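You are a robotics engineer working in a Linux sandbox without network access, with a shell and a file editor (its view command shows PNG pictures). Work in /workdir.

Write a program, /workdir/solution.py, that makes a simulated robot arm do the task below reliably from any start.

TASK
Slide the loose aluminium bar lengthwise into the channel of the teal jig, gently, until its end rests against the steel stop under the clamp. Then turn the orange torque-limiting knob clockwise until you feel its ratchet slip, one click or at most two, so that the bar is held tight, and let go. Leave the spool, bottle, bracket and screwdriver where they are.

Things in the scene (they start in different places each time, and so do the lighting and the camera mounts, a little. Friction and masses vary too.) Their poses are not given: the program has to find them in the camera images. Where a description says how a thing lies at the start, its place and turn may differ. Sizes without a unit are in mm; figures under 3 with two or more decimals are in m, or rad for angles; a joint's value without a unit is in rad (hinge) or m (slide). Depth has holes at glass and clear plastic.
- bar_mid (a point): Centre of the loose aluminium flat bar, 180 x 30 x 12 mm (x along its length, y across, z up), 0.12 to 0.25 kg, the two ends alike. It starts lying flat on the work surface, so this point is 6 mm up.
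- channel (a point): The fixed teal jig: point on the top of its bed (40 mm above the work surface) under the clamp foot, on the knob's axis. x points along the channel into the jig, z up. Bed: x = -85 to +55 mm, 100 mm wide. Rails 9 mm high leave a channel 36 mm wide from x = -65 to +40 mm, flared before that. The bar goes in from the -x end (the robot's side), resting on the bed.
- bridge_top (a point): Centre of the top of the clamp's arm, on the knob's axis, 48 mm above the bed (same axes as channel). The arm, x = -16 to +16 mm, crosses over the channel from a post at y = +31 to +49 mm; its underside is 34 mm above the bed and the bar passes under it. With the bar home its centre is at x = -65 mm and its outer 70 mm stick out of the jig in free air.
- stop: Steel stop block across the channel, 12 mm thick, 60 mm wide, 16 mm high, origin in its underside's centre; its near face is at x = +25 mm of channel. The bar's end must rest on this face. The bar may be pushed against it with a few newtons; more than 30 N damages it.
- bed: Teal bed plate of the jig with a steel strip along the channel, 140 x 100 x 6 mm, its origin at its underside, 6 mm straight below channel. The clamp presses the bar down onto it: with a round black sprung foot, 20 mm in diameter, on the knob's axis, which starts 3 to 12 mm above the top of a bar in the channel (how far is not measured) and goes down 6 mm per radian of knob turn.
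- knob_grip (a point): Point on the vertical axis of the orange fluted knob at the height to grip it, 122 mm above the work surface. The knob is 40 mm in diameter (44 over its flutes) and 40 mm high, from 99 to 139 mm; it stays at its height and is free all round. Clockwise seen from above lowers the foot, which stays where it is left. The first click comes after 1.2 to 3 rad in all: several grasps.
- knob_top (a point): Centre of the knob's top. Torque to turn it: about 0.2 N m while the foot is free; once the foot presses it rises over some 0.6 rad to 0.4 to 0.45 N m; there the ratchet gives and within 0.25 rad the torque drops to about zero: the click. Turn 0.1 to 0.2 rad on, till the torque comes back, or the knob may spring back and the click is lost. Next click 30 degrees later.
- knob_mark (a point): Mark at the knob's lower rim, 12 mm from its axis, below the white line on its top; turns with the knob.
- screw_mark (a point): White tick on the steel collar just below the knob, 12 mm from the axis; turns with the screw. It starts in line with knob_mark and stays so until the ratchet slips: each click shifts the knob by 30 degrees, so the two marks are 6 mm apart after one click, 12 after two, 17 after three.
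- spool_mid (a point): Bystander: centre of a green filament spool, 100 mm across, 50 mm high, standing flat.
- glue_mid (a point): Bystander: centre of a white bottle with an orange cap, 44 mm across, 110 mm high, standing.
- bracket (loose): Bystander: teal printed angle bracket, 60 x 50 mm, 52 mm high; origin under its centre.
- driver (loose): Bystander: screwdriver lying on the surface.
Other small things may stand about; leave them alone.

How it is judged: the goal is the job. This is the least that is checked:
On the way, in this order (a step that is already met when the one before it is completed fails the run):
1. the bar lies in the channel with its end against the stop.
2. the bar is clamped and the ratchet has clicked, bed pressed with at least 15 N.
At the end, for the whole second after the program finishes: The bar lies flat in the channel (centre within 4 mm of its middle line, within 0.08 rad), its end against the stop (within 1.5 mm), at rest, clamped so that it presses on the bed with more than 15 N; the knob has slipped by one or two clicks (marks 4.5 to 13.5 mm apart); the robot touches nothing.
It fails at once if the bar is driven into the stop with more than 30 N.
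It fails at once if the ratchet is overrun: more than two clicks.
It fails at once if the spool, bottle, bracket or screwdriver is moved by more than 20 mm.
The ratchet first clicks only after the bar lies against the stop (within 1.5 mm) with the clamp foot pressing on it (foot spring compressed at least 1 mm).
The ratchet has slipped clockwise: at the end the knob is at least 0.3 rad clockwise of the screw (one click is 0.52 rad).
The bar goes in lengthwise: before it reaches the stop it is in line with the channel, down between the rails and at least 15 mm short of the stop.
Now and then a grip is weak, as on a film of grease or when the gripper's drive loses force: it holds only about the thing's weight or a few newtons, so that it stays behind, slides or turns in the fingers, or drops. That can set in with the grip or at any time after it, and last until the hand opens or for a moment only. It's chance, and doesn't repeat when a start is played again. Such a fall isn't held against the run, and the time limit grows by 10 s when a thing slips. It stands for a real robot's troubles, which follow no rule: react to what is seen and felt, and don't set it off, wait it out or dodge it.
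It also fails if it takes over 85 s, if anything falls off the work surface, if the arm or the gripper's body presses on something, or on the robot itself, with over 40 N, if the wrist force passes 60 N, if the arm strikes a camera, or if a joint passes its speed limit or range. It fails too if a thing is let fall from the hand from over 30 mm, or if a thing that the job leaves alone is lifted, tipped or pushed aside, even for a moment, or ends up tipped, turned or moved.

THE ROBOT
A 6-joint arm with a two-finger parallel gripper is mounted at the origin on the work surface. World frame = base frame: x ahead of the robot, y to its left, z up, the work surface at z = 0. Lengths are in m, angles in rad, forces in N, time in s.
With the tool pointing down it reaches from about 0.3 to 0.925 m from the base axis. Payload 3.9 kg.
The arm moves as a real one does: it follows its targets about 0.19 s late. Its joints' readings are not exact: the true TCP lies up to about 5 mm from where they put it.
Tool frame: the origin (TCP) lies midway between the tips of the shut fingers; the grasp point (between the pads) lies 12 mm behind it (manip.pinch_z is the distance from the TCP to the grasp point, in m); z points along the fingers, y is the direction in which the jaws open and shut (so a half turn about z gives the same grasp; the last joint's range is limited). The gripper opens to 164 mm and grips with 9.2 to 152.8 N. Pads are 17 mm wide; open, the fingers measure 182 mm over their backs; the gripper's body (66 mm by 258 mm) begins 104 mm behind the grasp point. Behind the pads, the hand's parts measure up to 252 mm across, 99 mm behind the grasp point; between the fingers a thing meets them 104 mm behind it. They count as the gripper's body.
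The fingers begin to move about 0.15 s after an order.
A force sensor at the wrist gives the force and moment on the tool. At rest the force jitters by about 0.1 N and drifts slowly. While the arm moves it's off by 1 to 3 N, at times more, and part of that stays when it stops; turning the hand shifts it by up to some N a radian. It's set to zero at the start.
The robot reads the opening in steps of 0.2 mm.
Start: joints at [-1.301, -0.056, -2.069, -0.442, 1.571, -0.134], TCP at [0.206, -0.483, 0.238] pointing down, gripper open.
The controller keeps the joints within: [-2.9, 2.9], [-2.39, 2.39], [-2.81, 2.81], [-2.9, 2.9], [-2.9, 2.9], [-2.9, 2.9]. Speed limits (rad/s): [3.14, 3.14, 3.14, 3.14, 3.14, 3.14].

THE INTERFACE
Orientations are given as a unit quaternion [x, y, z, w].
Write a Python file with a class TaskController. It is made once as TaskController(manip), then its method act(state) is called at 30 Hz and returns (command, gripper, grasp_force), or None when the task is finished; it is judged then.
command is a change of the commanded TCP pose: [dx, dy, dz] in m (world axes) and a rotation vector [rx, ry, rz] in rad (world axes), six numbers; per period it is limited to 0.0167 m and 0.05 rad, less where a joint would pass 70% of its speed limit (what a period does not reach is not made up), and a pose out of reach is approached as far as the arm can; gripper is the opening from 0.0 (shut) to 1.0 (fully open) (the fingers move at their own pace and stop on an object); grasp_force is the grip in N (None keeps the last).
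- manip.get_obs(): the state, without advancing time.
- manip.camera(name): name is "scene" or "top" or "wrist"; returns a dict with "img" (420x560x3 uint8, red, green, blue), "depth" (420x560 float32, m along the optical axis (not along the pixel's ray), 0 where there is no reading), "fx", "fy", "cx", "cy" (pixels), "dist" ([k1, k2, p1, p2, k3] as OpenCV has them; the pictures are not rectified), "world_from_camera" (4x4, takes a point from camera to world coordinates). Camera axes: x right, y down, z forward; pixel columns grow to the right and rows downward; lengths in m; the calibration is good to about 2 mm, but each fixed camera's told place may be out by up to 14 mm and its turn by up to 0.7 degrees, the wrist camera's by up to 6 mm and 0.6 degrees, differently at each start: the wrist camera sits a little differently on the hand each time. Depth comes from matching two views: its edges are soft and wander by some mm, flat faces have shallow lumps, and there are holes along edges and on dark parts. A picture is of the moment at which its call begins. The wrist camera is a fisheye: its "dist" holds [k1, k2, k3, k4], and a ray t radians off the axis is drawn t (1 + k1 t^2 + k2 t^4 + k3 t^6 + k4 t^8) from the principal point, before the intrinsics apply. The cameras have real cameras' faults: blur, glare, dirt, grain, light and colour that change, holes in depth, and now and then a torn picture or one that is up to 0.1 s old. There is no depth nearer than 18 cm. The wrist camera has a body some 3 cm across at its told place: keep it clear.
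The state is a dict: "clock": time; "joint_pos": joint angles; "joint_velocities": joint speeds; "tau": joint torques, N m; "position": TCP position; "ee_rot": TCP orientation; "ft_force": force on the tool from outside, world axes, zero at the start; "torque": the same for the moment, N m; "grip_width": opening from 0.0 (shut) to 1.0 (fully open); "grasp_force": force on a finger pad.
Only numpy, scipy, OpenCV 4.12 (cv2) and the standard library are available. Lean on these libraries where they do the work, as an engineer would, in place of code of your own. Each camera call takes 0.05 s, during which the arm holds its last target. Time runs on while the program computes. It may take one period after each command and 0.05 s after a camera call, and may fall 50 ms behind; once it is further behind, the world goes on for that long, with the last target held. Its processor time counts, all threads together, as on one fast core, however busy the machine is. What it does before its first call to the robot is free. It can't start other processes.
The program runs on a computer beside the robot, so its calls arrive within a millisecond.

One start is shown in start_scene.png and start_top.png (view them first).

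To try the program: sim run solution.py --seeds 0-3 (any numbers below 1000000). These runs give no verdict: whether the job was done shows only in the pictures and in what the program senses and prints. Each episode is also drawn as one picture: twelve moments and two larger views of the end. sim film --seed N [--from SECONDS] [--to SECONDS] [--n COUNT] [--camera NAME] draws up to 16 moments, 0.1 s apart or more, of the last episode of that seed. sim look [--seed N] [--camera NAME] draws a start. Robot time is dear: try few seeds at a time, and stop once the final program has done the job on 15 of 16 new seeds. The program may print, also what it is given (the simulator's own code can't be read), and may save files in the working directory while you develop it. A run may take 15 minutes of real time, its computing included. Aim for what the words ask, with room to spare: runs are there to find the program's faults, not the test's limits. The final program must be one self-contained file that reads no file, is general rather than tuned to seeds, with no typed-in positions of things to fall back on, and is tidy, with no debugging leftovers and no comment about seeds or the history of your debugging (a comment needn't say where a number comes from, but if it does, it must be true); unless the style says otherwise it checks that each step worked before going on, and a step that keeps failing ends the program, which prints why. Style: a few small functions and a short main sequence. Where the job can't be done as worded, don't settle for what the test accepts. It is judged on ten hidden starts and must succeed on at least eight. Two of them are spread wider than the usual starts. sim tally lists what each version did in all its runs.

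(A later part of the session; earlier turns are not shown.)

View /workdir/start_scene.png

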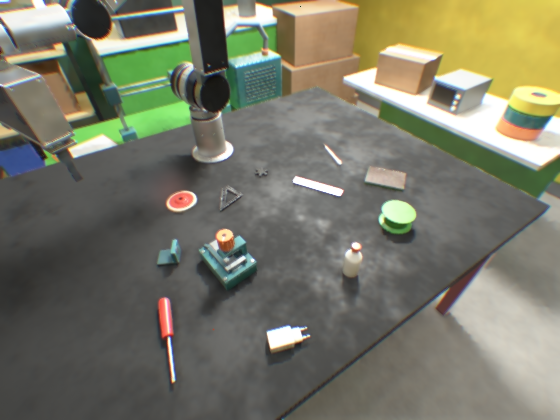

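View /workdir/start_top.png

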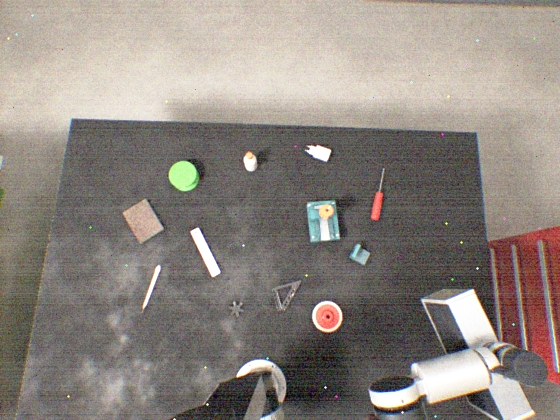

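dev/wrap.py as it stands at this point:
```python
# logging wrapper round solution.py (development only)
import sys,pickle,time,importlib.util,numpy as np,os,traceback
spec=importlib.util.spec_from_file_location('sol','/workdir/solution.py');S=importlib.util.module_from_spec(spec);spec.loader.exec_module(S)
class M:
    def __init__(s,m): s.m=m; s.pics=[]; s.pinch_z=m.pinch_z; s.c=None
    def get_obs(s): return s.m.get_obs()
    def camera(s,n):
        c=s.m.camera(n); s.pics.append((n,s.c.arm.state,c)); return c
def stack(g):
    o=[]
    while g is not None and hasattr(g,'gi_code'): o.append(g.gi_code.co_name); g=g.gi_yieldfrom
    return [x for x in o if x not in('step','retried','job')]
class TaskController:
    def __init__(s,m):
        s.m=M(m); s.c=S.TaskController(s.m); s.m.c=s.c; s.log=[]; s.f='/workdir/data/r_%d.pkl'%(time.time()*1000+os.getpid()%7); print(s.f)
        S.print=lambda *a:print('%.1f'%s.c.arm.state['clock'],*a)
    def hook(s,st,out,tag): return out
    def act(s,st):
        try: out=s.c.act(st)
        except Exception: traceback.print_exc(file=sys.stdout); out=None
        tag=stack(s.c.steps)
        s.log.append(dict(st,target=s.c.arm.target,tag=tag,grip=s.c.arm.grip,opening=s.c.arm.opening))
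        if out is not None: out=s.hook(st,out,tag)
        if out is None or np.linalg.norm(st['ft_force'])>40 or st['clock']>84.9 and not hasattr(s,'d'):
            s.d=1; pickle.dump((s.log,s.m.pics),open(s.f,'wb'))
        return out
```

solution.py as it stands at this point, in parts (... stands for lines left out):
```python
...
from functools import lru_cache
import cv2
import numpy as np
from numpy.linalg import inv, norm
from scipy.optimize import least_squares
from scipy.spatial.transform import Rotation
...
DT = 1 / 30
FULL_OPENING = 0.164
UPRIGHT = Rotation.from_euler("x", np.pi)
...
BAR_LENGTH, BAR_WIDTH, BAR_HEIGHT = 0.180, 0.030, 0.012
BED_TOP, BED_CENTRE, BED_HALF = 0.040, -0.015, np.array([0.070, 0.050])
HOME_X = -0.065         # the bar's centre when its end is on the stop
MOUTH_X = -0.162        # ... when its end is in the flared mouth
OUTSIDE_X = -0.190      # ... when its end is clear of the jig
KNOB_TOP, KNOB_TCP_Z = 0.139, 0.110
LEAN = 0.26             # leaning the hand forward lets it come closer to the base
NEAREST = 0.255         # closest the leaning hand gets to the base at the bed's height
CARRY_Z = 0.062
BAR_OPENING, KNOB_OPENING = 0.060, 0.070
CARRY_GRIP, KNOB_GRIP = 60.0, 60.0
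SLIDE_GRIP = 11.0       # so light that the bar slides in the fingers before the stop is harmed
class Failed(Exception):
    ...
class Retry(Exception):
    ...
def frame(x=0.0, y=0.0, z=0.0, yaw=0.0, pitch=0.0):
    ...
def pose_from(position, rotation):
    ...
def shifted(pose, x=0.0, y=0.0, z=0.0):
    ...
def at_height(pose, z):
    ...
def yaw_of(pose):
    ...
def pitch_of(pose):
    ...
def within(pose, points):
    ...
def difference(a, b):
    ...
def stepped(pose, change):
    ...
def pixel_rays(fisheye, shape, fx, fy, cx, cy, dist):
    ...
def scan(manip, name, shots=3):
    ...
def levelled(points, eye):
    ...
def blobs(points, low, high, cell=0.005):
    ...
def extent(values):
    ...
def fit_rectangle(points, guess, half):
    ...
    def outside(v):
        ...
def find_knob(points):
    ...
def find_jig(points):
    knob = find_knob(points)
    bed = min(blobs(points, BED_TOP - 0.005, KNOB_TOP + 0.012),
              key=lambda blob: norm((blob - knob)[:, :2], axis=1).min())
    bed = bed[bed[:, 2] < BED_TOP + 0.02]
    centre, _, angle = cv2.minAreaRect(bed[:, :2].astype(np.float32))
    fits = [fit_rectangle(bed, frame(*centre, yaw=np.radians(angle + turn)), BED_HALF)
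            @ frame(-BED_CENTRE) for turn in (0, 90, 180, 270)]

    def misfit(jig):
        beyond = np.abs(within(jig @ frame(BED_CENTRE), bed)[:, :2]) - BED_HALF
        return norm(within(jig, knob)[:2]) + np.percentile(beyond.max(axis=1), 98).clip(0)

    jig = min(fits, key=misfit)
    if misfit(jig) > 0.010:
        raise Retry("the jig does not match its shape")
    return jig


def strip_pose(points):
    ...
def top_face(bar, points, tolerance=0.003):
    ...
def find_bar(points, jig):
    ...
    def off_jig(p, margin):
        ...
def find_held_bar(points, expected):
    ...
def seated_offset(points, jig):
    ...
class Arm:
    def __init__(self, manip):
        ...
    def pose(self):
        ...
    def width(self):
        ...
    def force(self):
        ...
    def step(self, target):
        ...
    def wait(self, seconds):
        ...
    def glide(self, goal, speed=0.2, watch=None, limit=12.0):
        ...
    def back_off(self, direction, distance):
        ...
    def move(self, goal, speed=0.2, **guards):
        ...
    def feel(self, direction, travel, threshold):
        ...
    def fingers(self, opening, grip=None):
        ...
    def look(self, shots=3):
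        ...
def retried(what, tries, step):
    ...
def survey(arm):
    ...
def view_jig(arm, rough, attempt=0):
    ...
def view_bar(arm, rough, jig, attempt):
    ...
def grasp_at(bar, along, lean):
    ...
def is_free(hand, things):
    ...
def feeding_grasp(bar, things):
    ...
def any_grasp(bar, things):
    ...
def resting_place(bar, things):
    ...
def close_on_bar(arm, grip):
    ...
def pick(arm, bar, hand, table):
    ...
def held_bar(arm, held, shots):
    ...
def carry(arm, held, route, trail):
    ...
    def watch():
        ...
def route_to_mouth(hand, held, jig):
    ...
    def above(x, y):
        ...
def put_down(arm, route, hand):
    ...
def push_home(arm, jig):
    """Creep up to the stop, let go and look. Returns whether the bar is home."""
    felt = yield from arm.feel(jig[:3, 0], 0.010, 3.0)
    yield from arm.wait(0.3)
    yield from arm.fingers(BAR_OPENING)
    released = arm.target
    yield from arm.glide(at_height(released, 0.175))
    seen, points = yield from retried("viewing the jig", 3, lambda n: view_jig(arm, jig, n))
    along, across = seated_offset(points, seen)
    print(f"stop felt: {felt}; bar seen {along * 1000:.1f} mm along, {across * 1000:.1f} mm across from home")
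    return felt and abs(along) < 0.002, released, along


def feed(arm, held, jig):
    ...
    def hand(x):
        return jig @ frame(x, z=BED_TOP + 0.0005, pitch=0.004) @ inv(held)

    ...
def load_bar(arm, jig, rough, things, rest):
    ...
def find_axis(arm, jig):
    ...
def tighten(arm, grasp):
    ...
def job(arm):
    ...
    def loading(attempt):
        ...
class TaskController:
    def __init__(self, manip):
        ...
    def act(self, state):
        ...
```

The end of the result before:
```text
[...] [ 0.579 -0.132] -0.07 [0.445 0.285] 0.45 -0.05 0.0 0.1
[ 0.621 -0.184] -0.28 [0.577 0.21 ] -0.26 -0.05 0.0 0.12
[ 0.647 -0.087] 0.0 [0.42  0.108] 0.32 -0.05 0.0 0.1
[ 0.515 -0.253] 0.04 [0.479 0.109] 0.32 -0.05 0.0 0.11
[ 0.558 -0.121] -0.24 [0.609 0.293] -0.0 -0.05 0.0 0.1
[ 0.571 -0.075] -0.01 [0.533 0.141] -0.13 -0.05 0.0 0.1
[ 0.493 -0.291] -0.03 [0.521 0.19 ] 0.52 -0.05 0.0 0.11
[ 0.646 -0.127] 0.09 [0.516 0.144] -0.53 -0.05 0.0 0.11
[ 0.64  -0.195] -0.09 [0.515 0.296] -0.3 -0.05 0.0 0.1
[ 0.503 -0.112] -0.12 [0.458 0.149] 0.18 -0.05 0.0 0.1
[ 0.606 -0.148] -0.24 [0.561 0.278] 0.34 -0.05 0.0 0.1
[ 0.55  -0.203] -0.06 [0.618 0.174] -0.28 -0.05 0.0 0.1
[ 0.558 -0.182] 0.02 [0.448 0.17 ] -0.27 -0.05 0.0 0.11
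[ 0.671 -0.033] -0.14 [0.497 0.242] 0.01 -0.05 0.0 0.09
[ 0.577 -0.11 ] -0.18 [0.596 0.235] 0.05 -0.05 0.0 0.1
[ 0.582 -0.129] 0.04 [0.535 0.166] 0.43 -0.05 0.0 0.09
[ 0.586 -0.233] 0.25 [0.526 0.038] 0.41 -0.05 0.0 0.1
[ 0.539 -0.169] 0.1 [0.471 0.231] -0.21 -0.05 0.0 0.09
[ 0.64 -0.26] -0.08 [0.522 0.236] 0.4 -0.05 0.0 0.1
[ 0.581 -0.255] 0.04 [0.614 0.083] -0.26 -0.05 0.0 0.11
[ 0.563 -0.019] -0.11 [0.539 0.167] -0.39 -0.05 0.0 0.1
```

```bash
cd /workdir; sim run dev/wrap.py --seeds 2-3
```

```text
seed 2: ran (28.15 s, 0.15 s of it while the program computed)
  peaks (forces smoothed over 0.04 s; joint_speed as a share of its limit): {'wrist_N': 4.74, 'joint_speed': 0.32}
  printed:
    /workdir/data/r_1799218713430.pkl
    24.8 viewing the jig: the jig does not match its shape
    25.7 viewing the jig: the jig does not match its shape
    26.6 viewing the jig: the jig does not match its shape
    26.6 Giving up: viewing the jig failed 3 times: the jig does not match its shape
seed 3: ran (26.18 s, 0.22 s of it while the program computed)
  peaks (forces smoothed over 0.04 s; joint_speed as a share of its limit): {'wrist_N': 4.22, 'joint_speed': 0.42}
  printed:
    /workdir/data/r_1799218713247.pkl
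    22.8 viewing the jig: the jig does not match its shape
    23.7 viewing the jig: the jig does not match its shape
    24.6 viewing the jig: the jig does not match its shape
    24.6 Giving up: viewing the jig failed 3 times: the jig does not match its shape
seed 2 drawn, picture: /workdir/pics/film_44_2.png
seed 3 drawn, picture: /workdir/pics/film_44_3.png
2 run
```

```bash
cd /workdir; sed -i 's/bed = bed\[bed\[:, 2\] < BED_TOP + 0.02\]/bed = bed[bed[:, 2] < BED_TOP + 0.004]/' solution.py
cat > dev/pl.py <<'E'
import pickle,sys,numpy as np,cv2,glob
sys.path.insert(0,'/workdir')
from solution import *
np.set_printoptions(suppress=True,linewidth=170,precision=2)
def load(k): return pickle.load(open(sorted(glob.glob(f'/workdir/data/r_*{k}.pkl'))[-1],'rb'))
def plot(x,ys,W=1300,H=220,marks=()):
    im=np.full((H,W,3),255,np.uint8);x=np.array(x);lo=min(np.min(y) for y in ys.values());hi=max(np.max(y) for y in ys.values())+1e-9
    X=lambda v:(50+(v-x.min())/np.ptp(x)*(W-60)); Y=lambda v:(H-18-(v-lo)/(hi-lo)*(H-30))
    for v in np.linspace(lo,hi,5): cv2.line(im,(50,int(Y(v))),(W,int(Y(v))),(225,)*3); cv2.putText(im,'%.2f'%v,(0,int(Y(v))),0,.4,(0,0,0))
    for v in np.linspace(x.min(),x.max(),15): cv2.line(im,(int(X(v)),0),(int(X(v)),H-18),(225,)*3); cv2.putText(im,'%.2f'%v,(int(X(v))-15,H-4),0,.4,(0,0,0))
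    for i,(k,y) in enumerate(ys.items()):
        c=[(0,0,220),(0,150,0),(220,0,0),(0,0,0)][i%4];cv2.polylines(im,[np.int32(np.c_[X(x),Y(np.array(y))])],False,c);cv2.putText(im,k,(60+90*i,12),0,.45,c)
    return im
def timeline(log):
    last=None
    for l in log:
        t=[x for x in l['tag'] if x not in('wait','glide')]
        if t!=last: print('%.2f'%l['clock'],'/'.join(t),l['position']*1e3,l['ft_force'],'w%.1f g%.0f q3 %.2f'%(l['grip_width']*164,l['grasp_force'],l['joint_pos'][2])); last=t
def overview(log,t0=0,t1=99):
    log=[l for l in log if t0<=l['clock']<=t1]
    A=lambda k:np.array([l[k] for l in log]);t=A('clock')
    return np.vstack([plot(t,dict(zip('xyz',A('ft_force').T))),plot(t,dict(zip(['mx','my','mz'],A('torque').T))),plot(t,{'w':A('grip_width')*164,'g':A('grasp_force')})])
if __name__=='__main__':
    log,pics=load(sys.argv[1]);timeline(log);cv2.imwrite('/workdir/pics/p.png',overview(log,*map(float,sys.argv[2:])))
E
python3 dev/pl.py 713247; cat > dev/t2.py <<'E'
from pl import *
class M:
    def __init__(s,p): s.p=list(p)
    def camera(s,n): return s.p.pop(0)[2]
for k in ('713247','713430'):
    log,pics=load(k)
    for i in (3,-9,-6,-3):
        P,tz=levelled(*scan(M(pics[i:]),'wrist'));j=find_jig(P);print(j[:2,3]*1e3,yaw_of(j)*1e3,within(j,find_knob(P))*1e3,tz*1e3, np.array(seated_offset(P,j))*1e3 if i<0 else '')
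    for n,st,c in pics[3:]:
        H=pose_from(st['position'],Rotation.from_quat(st['ee_rot'])*UPRIGHT)
        print(round(st['clock'],2),(inv(H)@c['world_from_camera'])[:3,3]*1e3,end=';')
E
cd dev; python3 t2.py
```

View /workdir/pics/p.png

View /workdir/pics/film_44_3.png

```text
0.00 survey [ 206.16 -482.38  238.02] [0. 0. 0.] w163.9 g0 q3 -2.07
0.10 view_jig/move [ 206.16 -482.39  238.04] [-0.07 -0.02 -0.03] w163.9 g0 q3 -2.07
2.28 loading/load_bar/view_bar/move [ 445.81 -110.74  175.54] [-0.3   0.02 -0.32] w60.0 g0 q3 -2.07
3.53 loading/load_bar/pick [405.57  80.85 160.53] [-0.17 -0.04 -0.28] w60.0 g0 q3 -2.21
4.25 loading/load_bar/pick/move [405.91  81.23  73.18] [ 0.5  -1.09 -2.23] w60.0 g0 q3 -2.36
5.42 loading/load_bar/pick/feel [404.59  80.37   8.81] [-0.1   0.04 -0.35] w60.0 g0 q3 -2.44
8.22 loading/load_bar/pick/move [404.58  80.32   3.75] [-1.35 -0.22  2.85] w60.0 g2 q3 -2.44
8.98 loading/load_bar/pick/close_on_bar/fingers [404.3   80.32   5.91] [ 0.08 -0.04 -0.41] w60.0 g0 q3 -2.44
9.48 loading/load_bar/carry [404.48  80.29   6.03] [-0.42  0.53 -0.09] w29.1 g60 q3 -2.44
12.17 loading/load_bar/feed/move [ 338.49 -114.44   66.72] [ 0.96 -0.23 -1.7 ] w29.1 g60 q3 -2.51
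14.02 loading/load_bar/feed [ 349.1  -114.91   47.62] [-0.32  0.02 -1.98] w29.1 g60 q3 -2.52
15.92 loading/load_bar/feed/move [ 423.77 -113.32   47.51] [-0.21 -0.21 -2.12] w29.8 g11 q3 -2.33
17.72 loading/load_bar/push_home/feel [ 441.91 -112.93   47.5 ] [-0.4   0.15 -1.75] w29.8 g11 q3 -2.28
20.48 loading/load_bar/push_home [ 446.34 -112.73   47.23] [-3.95 -0.11 -1.69] w29.8 g11 q3 -2.27
20.78 loading/load_bar/push_home/fingers [ 446.34 -112.72   47.2 ] [-4.2  -0.16 -1.72] w29.8 g11 q3 -2.27
21.38 loading/load_bar/push_home [ 447.42 -112.94   47.73] [-0.2  -0.04 -0.29] w60.0 g0 q3 -2.27
22.02 loading/load_bar/push_home/view_jig/move [ 448.94 -113.49  149.03] [-0.36  0.87  0.85] w60.0 g0 q3 -2.12
24.62  [445.44 -87.84 175.47] [-0.01 -0.05 -0.17] w60.0 g0 q3 -2.08
[ 560.75 -108.98] 21.61789232695054 [  0.41   0.01 138.75] 4.943545393093219 
[ 560.98 -109.26] 17.813919515782512 [  0.07   0.35 138.85] 4.960859040844423 [ 1.77 -0.64]
[ 561.12 -109.13] 20.340562349403204 [  0.13   0.28 138.77] 4.927418802319783 [ 1.4  -0.05]
[ 560.87 -108.78] 23.024680846777997 [  0.5    0.25 138.74] 4.959700540611179 [1.8  0.03]
2.28 [ 67.75  -2.48 233.35];2.28 [ 67.84  -2.4  233.35];2.28 [ 67.9   -2.35 233.35];3.53 [ 67.75  -2.48 233.35];3.53 [ 67.64  -2.42 233.31];3.53 [ 67.61  -2.4  233.3 ];10.02 [ 67.75  -2.48 233.35];10.53 [ 67.75  -2.48 233.35];11.05 [ 67.75  -2.48 233.35];11.57 [ 67.75  -2.48 233.35];12.08 [ 67.75  -2.48 233.35];12.93 [ 67.74  -2.48 233.35];12.93 [ 67.75  -2.48 233.35];12.93 [ 67.75  -2.48 233.35];22.78 [ 67.75  -2.48 233.35];22.78 [ 67.75  -2.48 233.36];22.78 [ 67.75  -2.48 233.36];23.7 [ 67.75  -2.48 233.35];23.7 [ 67.73  -2.46 233.33];23.7 [ 67.72  -2.44 233.32];24.62 [ 67.75  -2.48 233.35];24.62 [ 67.75  -2.47 233.35];24.62 [ 67.75  -2.47 233.35];[ 618.46 -135.22] -256.73295729504923 [  0.36   0.22 138.77] 2.9492595106859754 
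[ 618.81 -135.57] -257.93096258118277 [ -0.18   0.45 138.83] 2.940313331825928 [0.07 0.38]
[ 618.64 -134.93] -253.10565605640534 [  0.16   0.19 138.79] 2.9577688314644246 [1.81 0.65]
[ 618.6  -135.52] -262.66793795382165 [ -0.17   1.11 138.72] 2.9482210595250247 [ 1.34 -0.53]
2.41 [ 67.74  -2.47 233.36];2.41 [ 67.76  -2.45 233.36];2.41 [ 67.86  -2.31 233.35];4.36 [ 67.73  -2.69 233.34];4.36 [ 67.75  -2.38 233.36];4.36 [ 67.75  -2.31 233.36];10.74 [ 68.4   -2.41 229.47];11.26 [ 67.74  -2.47 233.35];11.78 [ 67.74  -2.47 233.35];12.29 [ 67.74  -2.47 233.36];12.81 [ 67.72  14.94 233.34];13.32 [ 67.74  -2.47 233.35];13.84 [ 67.74  -2.47 233.35];14.93 [ 67.74  -2.47 233.35];14.93 [ 67.75  -2.46 233.35];14.93 [ 67.75  -2.46 233.35];24.81 [ 67.74  -2.47 233.35];24.81 [ 67.76  -2.46 233.34];24.81 [ 67.76  -2.46 233.34];25.73 [ 67.74  -2.51 233.35];25.73 [ 67.74  -2.45 233.35];25.73 [ 67.74  -2.45 233.36];26.64 [ 67.74  -2.47 233.35];26.64 [ 67.74  -2.46 233.35];26.64 [ 67.74  -2.46 233.35];
```

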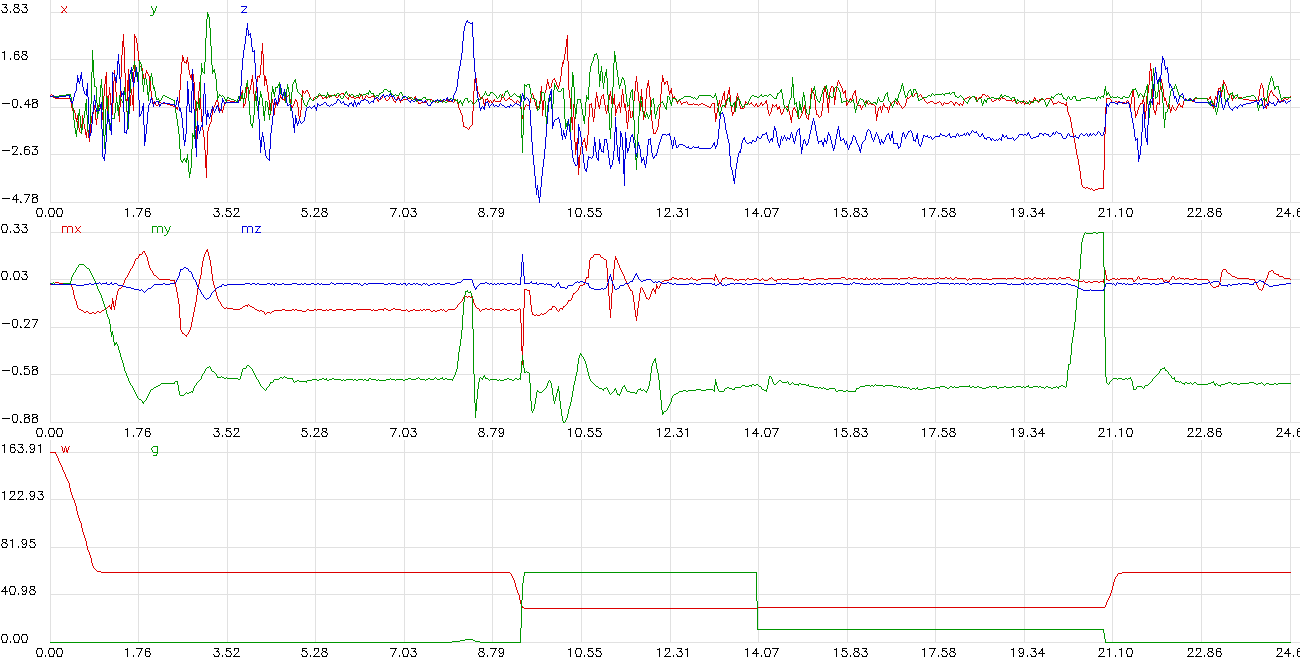

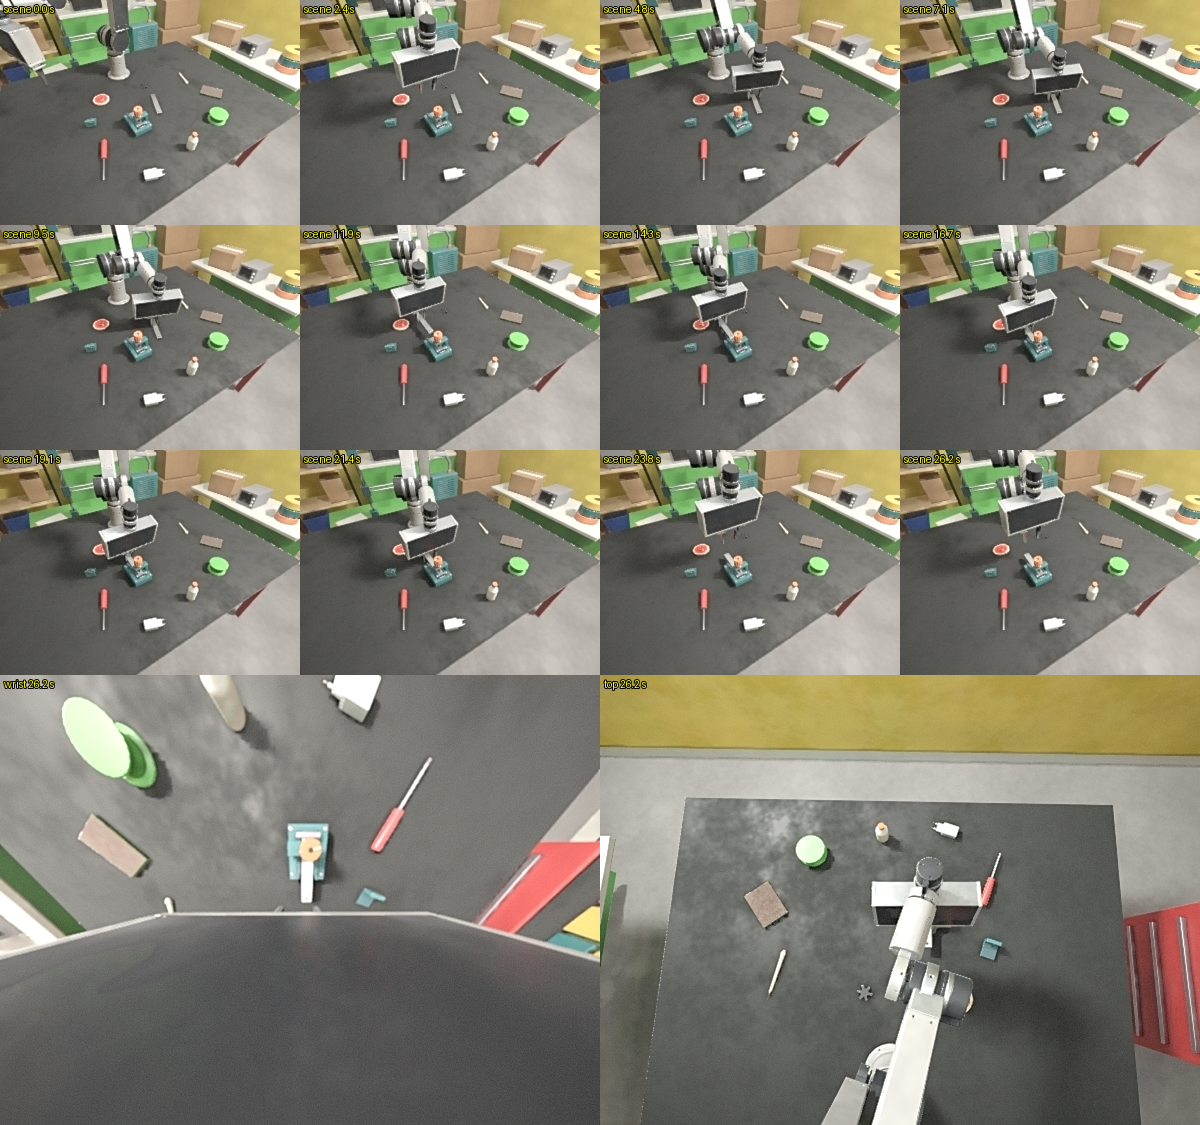

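```bash
cd /workdir; python3 - <<'E'
s=open('solution.py').read()
s=s.replace("z=BED_TOP + 0.0005, pitch=0.004","z=BED_TOP + 0.0006, pitch=0.011")
s=s.replace("felt and abs(along) < 0.002","felt and -0.001 < along < 0.004")
open('solution.py','w').write(s)
E
sim run dev/wrap.py --seeds 0-1
```

```text
seed 0: ran (38.69 s, 0.14 s of it while the program computed)
  peaks (forces smoothed over 0.04 s; joint_speed as a share of its limit): {'wrist_N': 36.47, 'joint_speed': 0.4}
  printed:
    /workdir/data/r_1799218794052.pkl
    23.0 stop felt: True; bar seen 2.0 mm along, 1.0 mm across from home
    27.2 cam err (-0.0010954748888193598+0.0005792828808554339j)
seed 1: stopped at 60.28 s: the program stopped with an error, or used up its computing time (60.28 s, 0.09 s of it while the program computed)
  peaks (forces smoothed over 0.04 s; joint_speed as a share of its limit): {'wrist_N': 15.03, 'joint_speed': 0.65}
  printed:
    Traceback (most recent call last):
      File "/workdir/dev/wrap.py", line 25, in act
        s.d=1; pickle.dump((s.log,s.m.pics),open(s.f,'wb'))
               ~~~~~~~~~~~^^^^^^^^^^^^^^^^^^^^^^^^^^^^^^^^^
    OSError: [Errno 27] File too large
    /workdir/data/r_1799218794053.pkl
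    18.6 loading the bar: the bar has turned in the fingers
    47.1 stop felt: True; bar seen 0.6 mm along, 0.0 mm across from home
    51.4 cam err (-0.00028060797868356414+0.0054856579107599645j)
seed 0 drawn, picture: /workdir/pics/film_46_0.png
seed 1 drawn, picture: /workdir/pics/film_46_1.png
2 run
```

```bash
cd /workdir; sed -i "s/c=s.m.camera(n); s.pics.append((n,s.c.arm.state,c)); return c/c=s.m.camera(n); s.pics.append((n,s.c.arm.state,c)); return c/; s/s.d=1; pickle.dump((s.log,s.m.pics),open(s.f,'wb'))/s.d=1; pickle.dump((s.log,[]),open(s.f,'wb')); os.makedirs(s.f[:-4],exist_ok=True); [pickle.dump(p,open(s.f[:-4]+'\/%03d'%i,'wb')) for i,p in enumerate(s.m.pics)]/" dev/wrap.py
python3 - <<'E'
s=open('/workdir/dev/pl.py').read()
s=s.replace("def load(k): return pickle.load(open(sorted(glob.glob(f'/workdir/data/r_*{k}.pkl'))[-1],'rb'))","""def load(k,pics=True):
    f=sorted(glob.glob(f'/workdir/data/r_*{k}.pkl'))[-1];l,p=pickle.load(open(f,'rb'))
    return l,p or (pics and [pickle.load(open(x,'rb')) for x in sorted(glob.glob(f[:-4]+'/*'))])
def knobplot(log):
    log=[l for l in log if 'tighten' in l['tag'] and l['position'][2]<.115]
    A=lambda k:np.array([l[k] for l in log]);t=A('clock')
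    yaw=np.unwrap([yaw_of(pose_from(l['position'],Rotation.from_quat(l['ee_rot']))) for l in log]);a=yaw[0]-yaw
    return np.vstack([plot(a,{'mz':A('torque')[:,2]}),plot(a,dict(zip('xyz',A('ft_force').T)),H=150),plot(a,{'w':np.clip(A('grip_width')*164,36,46),'g/10+35':A('grasp_force')/10+35},H=150)])""")
open('/workdir/dev/pl.py','w').write(s)
E
cd dev; python3 -c "
from pl import *
l,p=load('794052');cv2.imwrite('../pics/p.png',np.vstack([knobplot(l),overview(l,12)]))"; df -h /workdir
```

View /workdir/pics/p.png

```bash
cd /workdir; sim film --seed 1 --from 12 --to 27 --n 16 --camera scene
```

```text
Filesystem      Size  Used Avail Use% Mounted on
/dev/vda        252G  2.8G   79G   4% /
```

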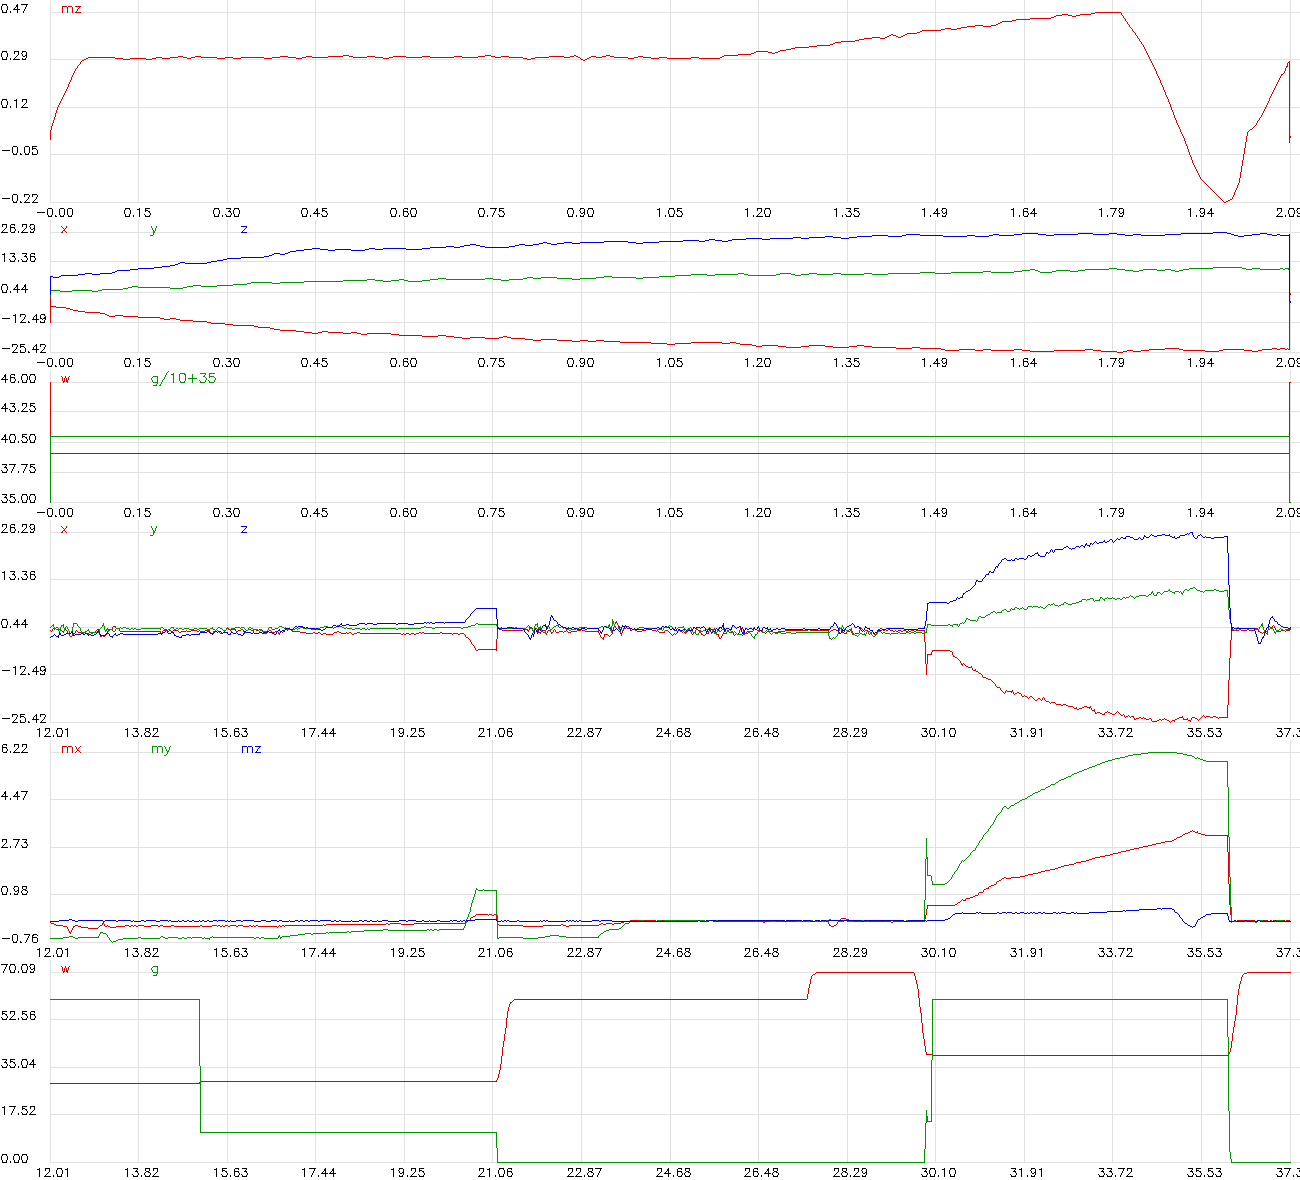

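```text
picture: /workdir/pics/part_0_1.png
```

View /workdir/pics/part_0_1.png

```bash
cd /workdir/dev; cat > t3.py <<'E'
from pl import *
class M:
    def __init__(s,p): s.p=list(p)
    def camera(s,n): return s.p.pop(0)[2]
def H(st): return pose_from(st['position'],Rotation.from_quat(st['ee_rot'])*UPRIGHT)
for k in ('713247','713430','794052'):
    log,pics=load(k);print(k)
    P,tz=levelled(*scan(M(pics[3:]),'wrist'));j=find_jig(P)
    x,y,z=within(j,P).T;print('table',tz*1e3,'bed',[np.median(z[(abs(x-a)<.008)&(abs(y)<.01)&(abs(z-.04)<.004)])*1e3 for a in(-.075,-.055,-.035)])
    P,tb=levelled(*scan(M(pics[6:]),'wrist'));b=find_bar(P[norm(P[:,:2]-pics[6][1]['position'][:2],axis=1)<.2],j);print('table',tb*1e3,'bar top',np.median(top_face(b,P)[:,2])*1e3)
    g=[l for l in log if 'close_on_bar' in l['tag']][-1]; t=[l for l in log if 'feel' in l['tag'] and 'pick' in l['tag']][-1]
    tf=[l['clock'] for l in log if 'feed' in l['tag']][0]
    i=[n for n,p in enumerate(pics) if p[1]['clock']>tf+.2][0]
    P,tm=levelled(*scan(M(pics[i:]),'wrist'));h=H(pics[i][1]);floor=t['position'][2]-.0022
    held=inv(shifted(H(g),z=-floor))@b; exp=shifted(h@held,z=-(tm+floor-tb));m=find_held_bar(P,exp)
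    print('table',tm*1e3,'floor',floor*1e3,'held-exp',within(exp,m[:3,3])*1e3,difference(exp,m)[3:]*1e3)
    for l in log:
        if 'feed' in l['tag'] and round(l['clock']*30)%12==0: print(round(l['clock'],1),within(j,l['position'])*1e3,difference(l['target'],H(l))*1e3,l['ft_force'],l['torque'])
E
python3 t3.py
```

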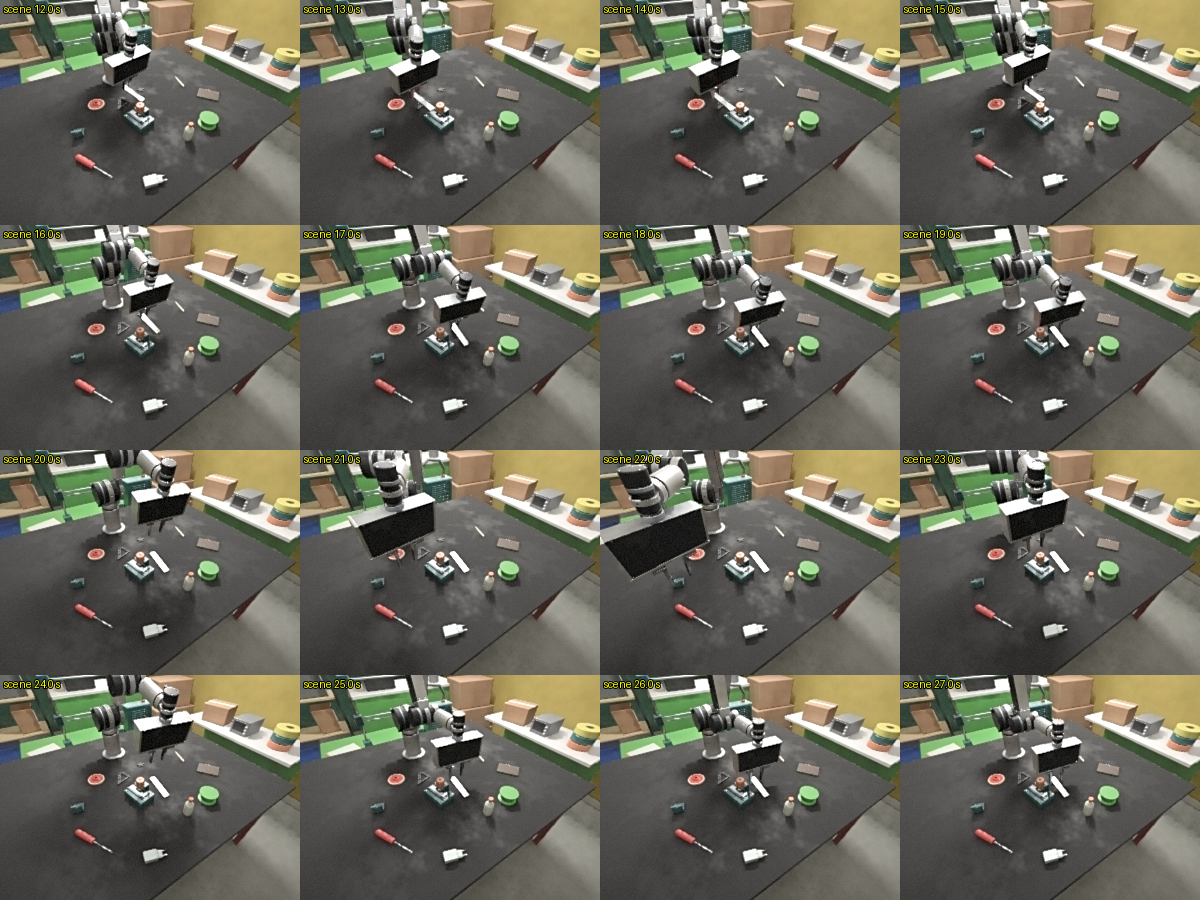

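```text
713247
table 4.943545393093219 bed [np.float64(40.03881352805588), np.float64(40.38547881211729), np.float64(40.404492243132914)]
table 4.865209594692887 bar top 12.000924931379775
table 4.431979715350865 floor 1.5987290122184716 held-exp [-0.02  0.8  -1.41] [-0.31 13.65  2.01]
12.4 [-212.83   -0.49   66.53] [-0.88 -0.67  0.53 -0.48 -1.44  0.18] [ 0.   -0.08 -1.86] [ 0.04 -0.71  0.  ]
12.8 [-211.86   -0.28   66.5 ] [ 0.09 -0.43  0.5  -0.21 -1.19  0.09] [-0.35 -0.06 -2.33] [ 0.03 -0.68  0.  ]
713430
table 2.9492595106859754 bed [np.float64(40.37338049757776), np.float64(40.08784149015237), np.float64(39.98800065211013)]
table 2.795529115072859 bar top 12.399863751925421
table 2.430667742961301 floor 1.826886076974977 held-exp [-0.04  0.88 -1.54] [ 5.06 18.66  7.36]
14.4 [-213.42   -0.5    66.48] [-1.66 -0.47  0.48 -0.94 -1.04 -0.08] [ 0.52 -0.39 -2.58] [-0.16 -0.7   0.  ]
14.8 [-211.79   -0.05   66.48] [ 0.03 -0.45  0.48 -0.59 -1.    0.16] [-0.01  0.04 -2.4 ] [-0.16 -0.67  0.  ]
15.2 [-211.78    0.02   66.3 ] [ 0.11 -0.1   5.66  0.94  3.93  1.74] [-0.48  0.63 -2.62] [-0.12 -0.58 -0.  ]
15.6 [-211.69   -0.53   50.92] [0.21 0.08 3.85 0.52 2.44 1.9 ] [-0.19 -0.21 -2.51] [-0.15 -0.62 -0.  ]
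16.0 [-211.57   -1.01   47.67] [ 0.14 -0.4   0.6  -0.48 -1.15  0.1 ] [-0.12  0.14 -2.15] [-0.15 -0.61 -0.01]
16.4 [-208.94   -1.24   47.3 ] [-6.45  1.12  0.23 -0.45 -0.91 -0.48] [ 0.05 -0.07 -1.81] [-0.14 -0.61 -0.  ]
16.8 [-192.66   -1.26   47.53] [-11.6    2.49   0.45  -0.42  -1.03  -0.4 ] [-0.37 -0.34 -1.78] [-0.14 -0.61 -0.  ]
17.2 [-168.56   -1.13   47.56] [-12.15   2.83   0.49  -0.43  -1.05   0.03] [-0.76  0.57 -2.39] [-0.14 -0.62  0.  ]
17.6 [-146.47   -1.18   47.56] [-7.62  1.64  0.48 -0.43 -1.05  0.04] [ 0.67 -0.23 -1.06] [-0.14 -0.65  0.  ]
18.0 [-135.65   -1.2    47.55] [-1.11 -0.09  0.47 -0.43 -1.04  0.04] [-0.04 -0.13 -1.68] [-0.14 -0.64  0.  ]
18.4 [-132.31   -1.2    47.55] [-3.06  0.44  0.48 -0.43 -1.02  0.04] [-0.23  0.31 -1.78] [-0.15 -0.61 -0.  ]
18.8 [-125.39   -1.22   47.55] [-3.42  0.52  0.47 -0.43 -1.04  0.03] [ 0.15  0.28 -1.63] [-0.14 -0.62  0.  ]
19.2 [-119.73   -1.24   47.55] [-0.79 -0.17  0.47 -0.44 -1.05  0.04] [-0.11  0.19 -1.83] [-0.15 -0.64  0.  ]
19.6 [-118.82   -1.24   47.55] [ 0.09 -0.4   0.47 -0.43 -1.03  0.04] [-0.09  0.14 -1.9 ] [-0.14 -0.63  0.  ]
794052
table 4.215445546053298 bed [np.float64(40.3285150051637), np.float64(40.42102713201386), np.float64(40.24223253780645)]
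table 4.058386573782102 bar top 12.10088947796098
table 3.97972420662307 floor 1.820997986408682 held-exp [ 0.02 -1.65 -0.66] [ 3.59 12.24 20.15]
13.2 [-227.29   -0.61   66.53] [-14.83   3.8    0.53  -0.68  -1.27   0.42] [-0.36 -0.67 -1.33] [-0.2  -0.61  0.02]
13.6 [-212.19   -0.52   66.43] [-0.33 -0.44  0.43 -0.62 -0.85  0.13] [-0.69  0.04 -1.64] [-0.17 -0.62  0.01]
14.4 [-210.71   -0.15   64.1 ] [ 0.57 -2.03 11.49 -0.62 -0.92 11.  ] [-0.23 -0.64 -0.61] [-0.2  -0.63  0.01]
14.8 [-211.59    1.81   48.64] [ 0.05 -0.5   1.31 -0.28 -0.61  1.06] [-0.59 -0.08 -1.64] [-0.18 -0.62  0.01]
15.2 [-211.46    1.91   47.87] [-1.18 -0.03  0.54 -0.53 -1.19  0.09] [-0.43 -0.04 -0.95] [-0.19 -0.65  0.  ]
15.6 [-204.77    1.95   47.66] [-8.38  2.17  0.34 -0.43 -0.92  0.03] [-0.61 -0.45 -1.11] [-0.17 -0.6   0.01]
16.0 [-184.98    1.91   47.79] [-12.23   3.27   0.46  -0.47  -1.01   0.03] [-1.26  0.04 -0.85] [-0.18 -0.6   0.01]
16.4 [-160.4     1.9    47.81] [-11.05   2.92   0.48  -0.48  -1.03   0.04] [-1.4  -0.86 -1.05] [-0.19 -0.62  0.01]
16.8 [-141.18    1.89   47.85] [-5.15  1.14  0.52 -0.57 -1.13  0.03] [-0.65 -0.03 -0.74] [-0.18 -0.58  0.01]
17.2 [-134.75    1.91   47.83] [-1.41  0.04  0.5  -0.52 -1.04  0.04] [-1.07  0.03  0.21] [-0.14 -0.48  0.  ]
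17.6 [-130.22    1.91   47.82] [-3.5   0.67  0.49 -0.5  -1.05  0.03] [-1.41  0.29 -0.14] [-0.13 -0.44  0.01]
18.0 [-122.99    1.91   47.82] [-2.75  0.44  0.5  -0.51 -1.08  0.05] [-1.38  0.39  0.88] [-0.12 -0.4   0.01]
18.4 [-119.01    1.91   47.82] [-0.13 -0.34  0.49 -0.51 -1.07  0.04] [-1.21 -0.08  1.31] [-0.11 -0.36  0.01]
```

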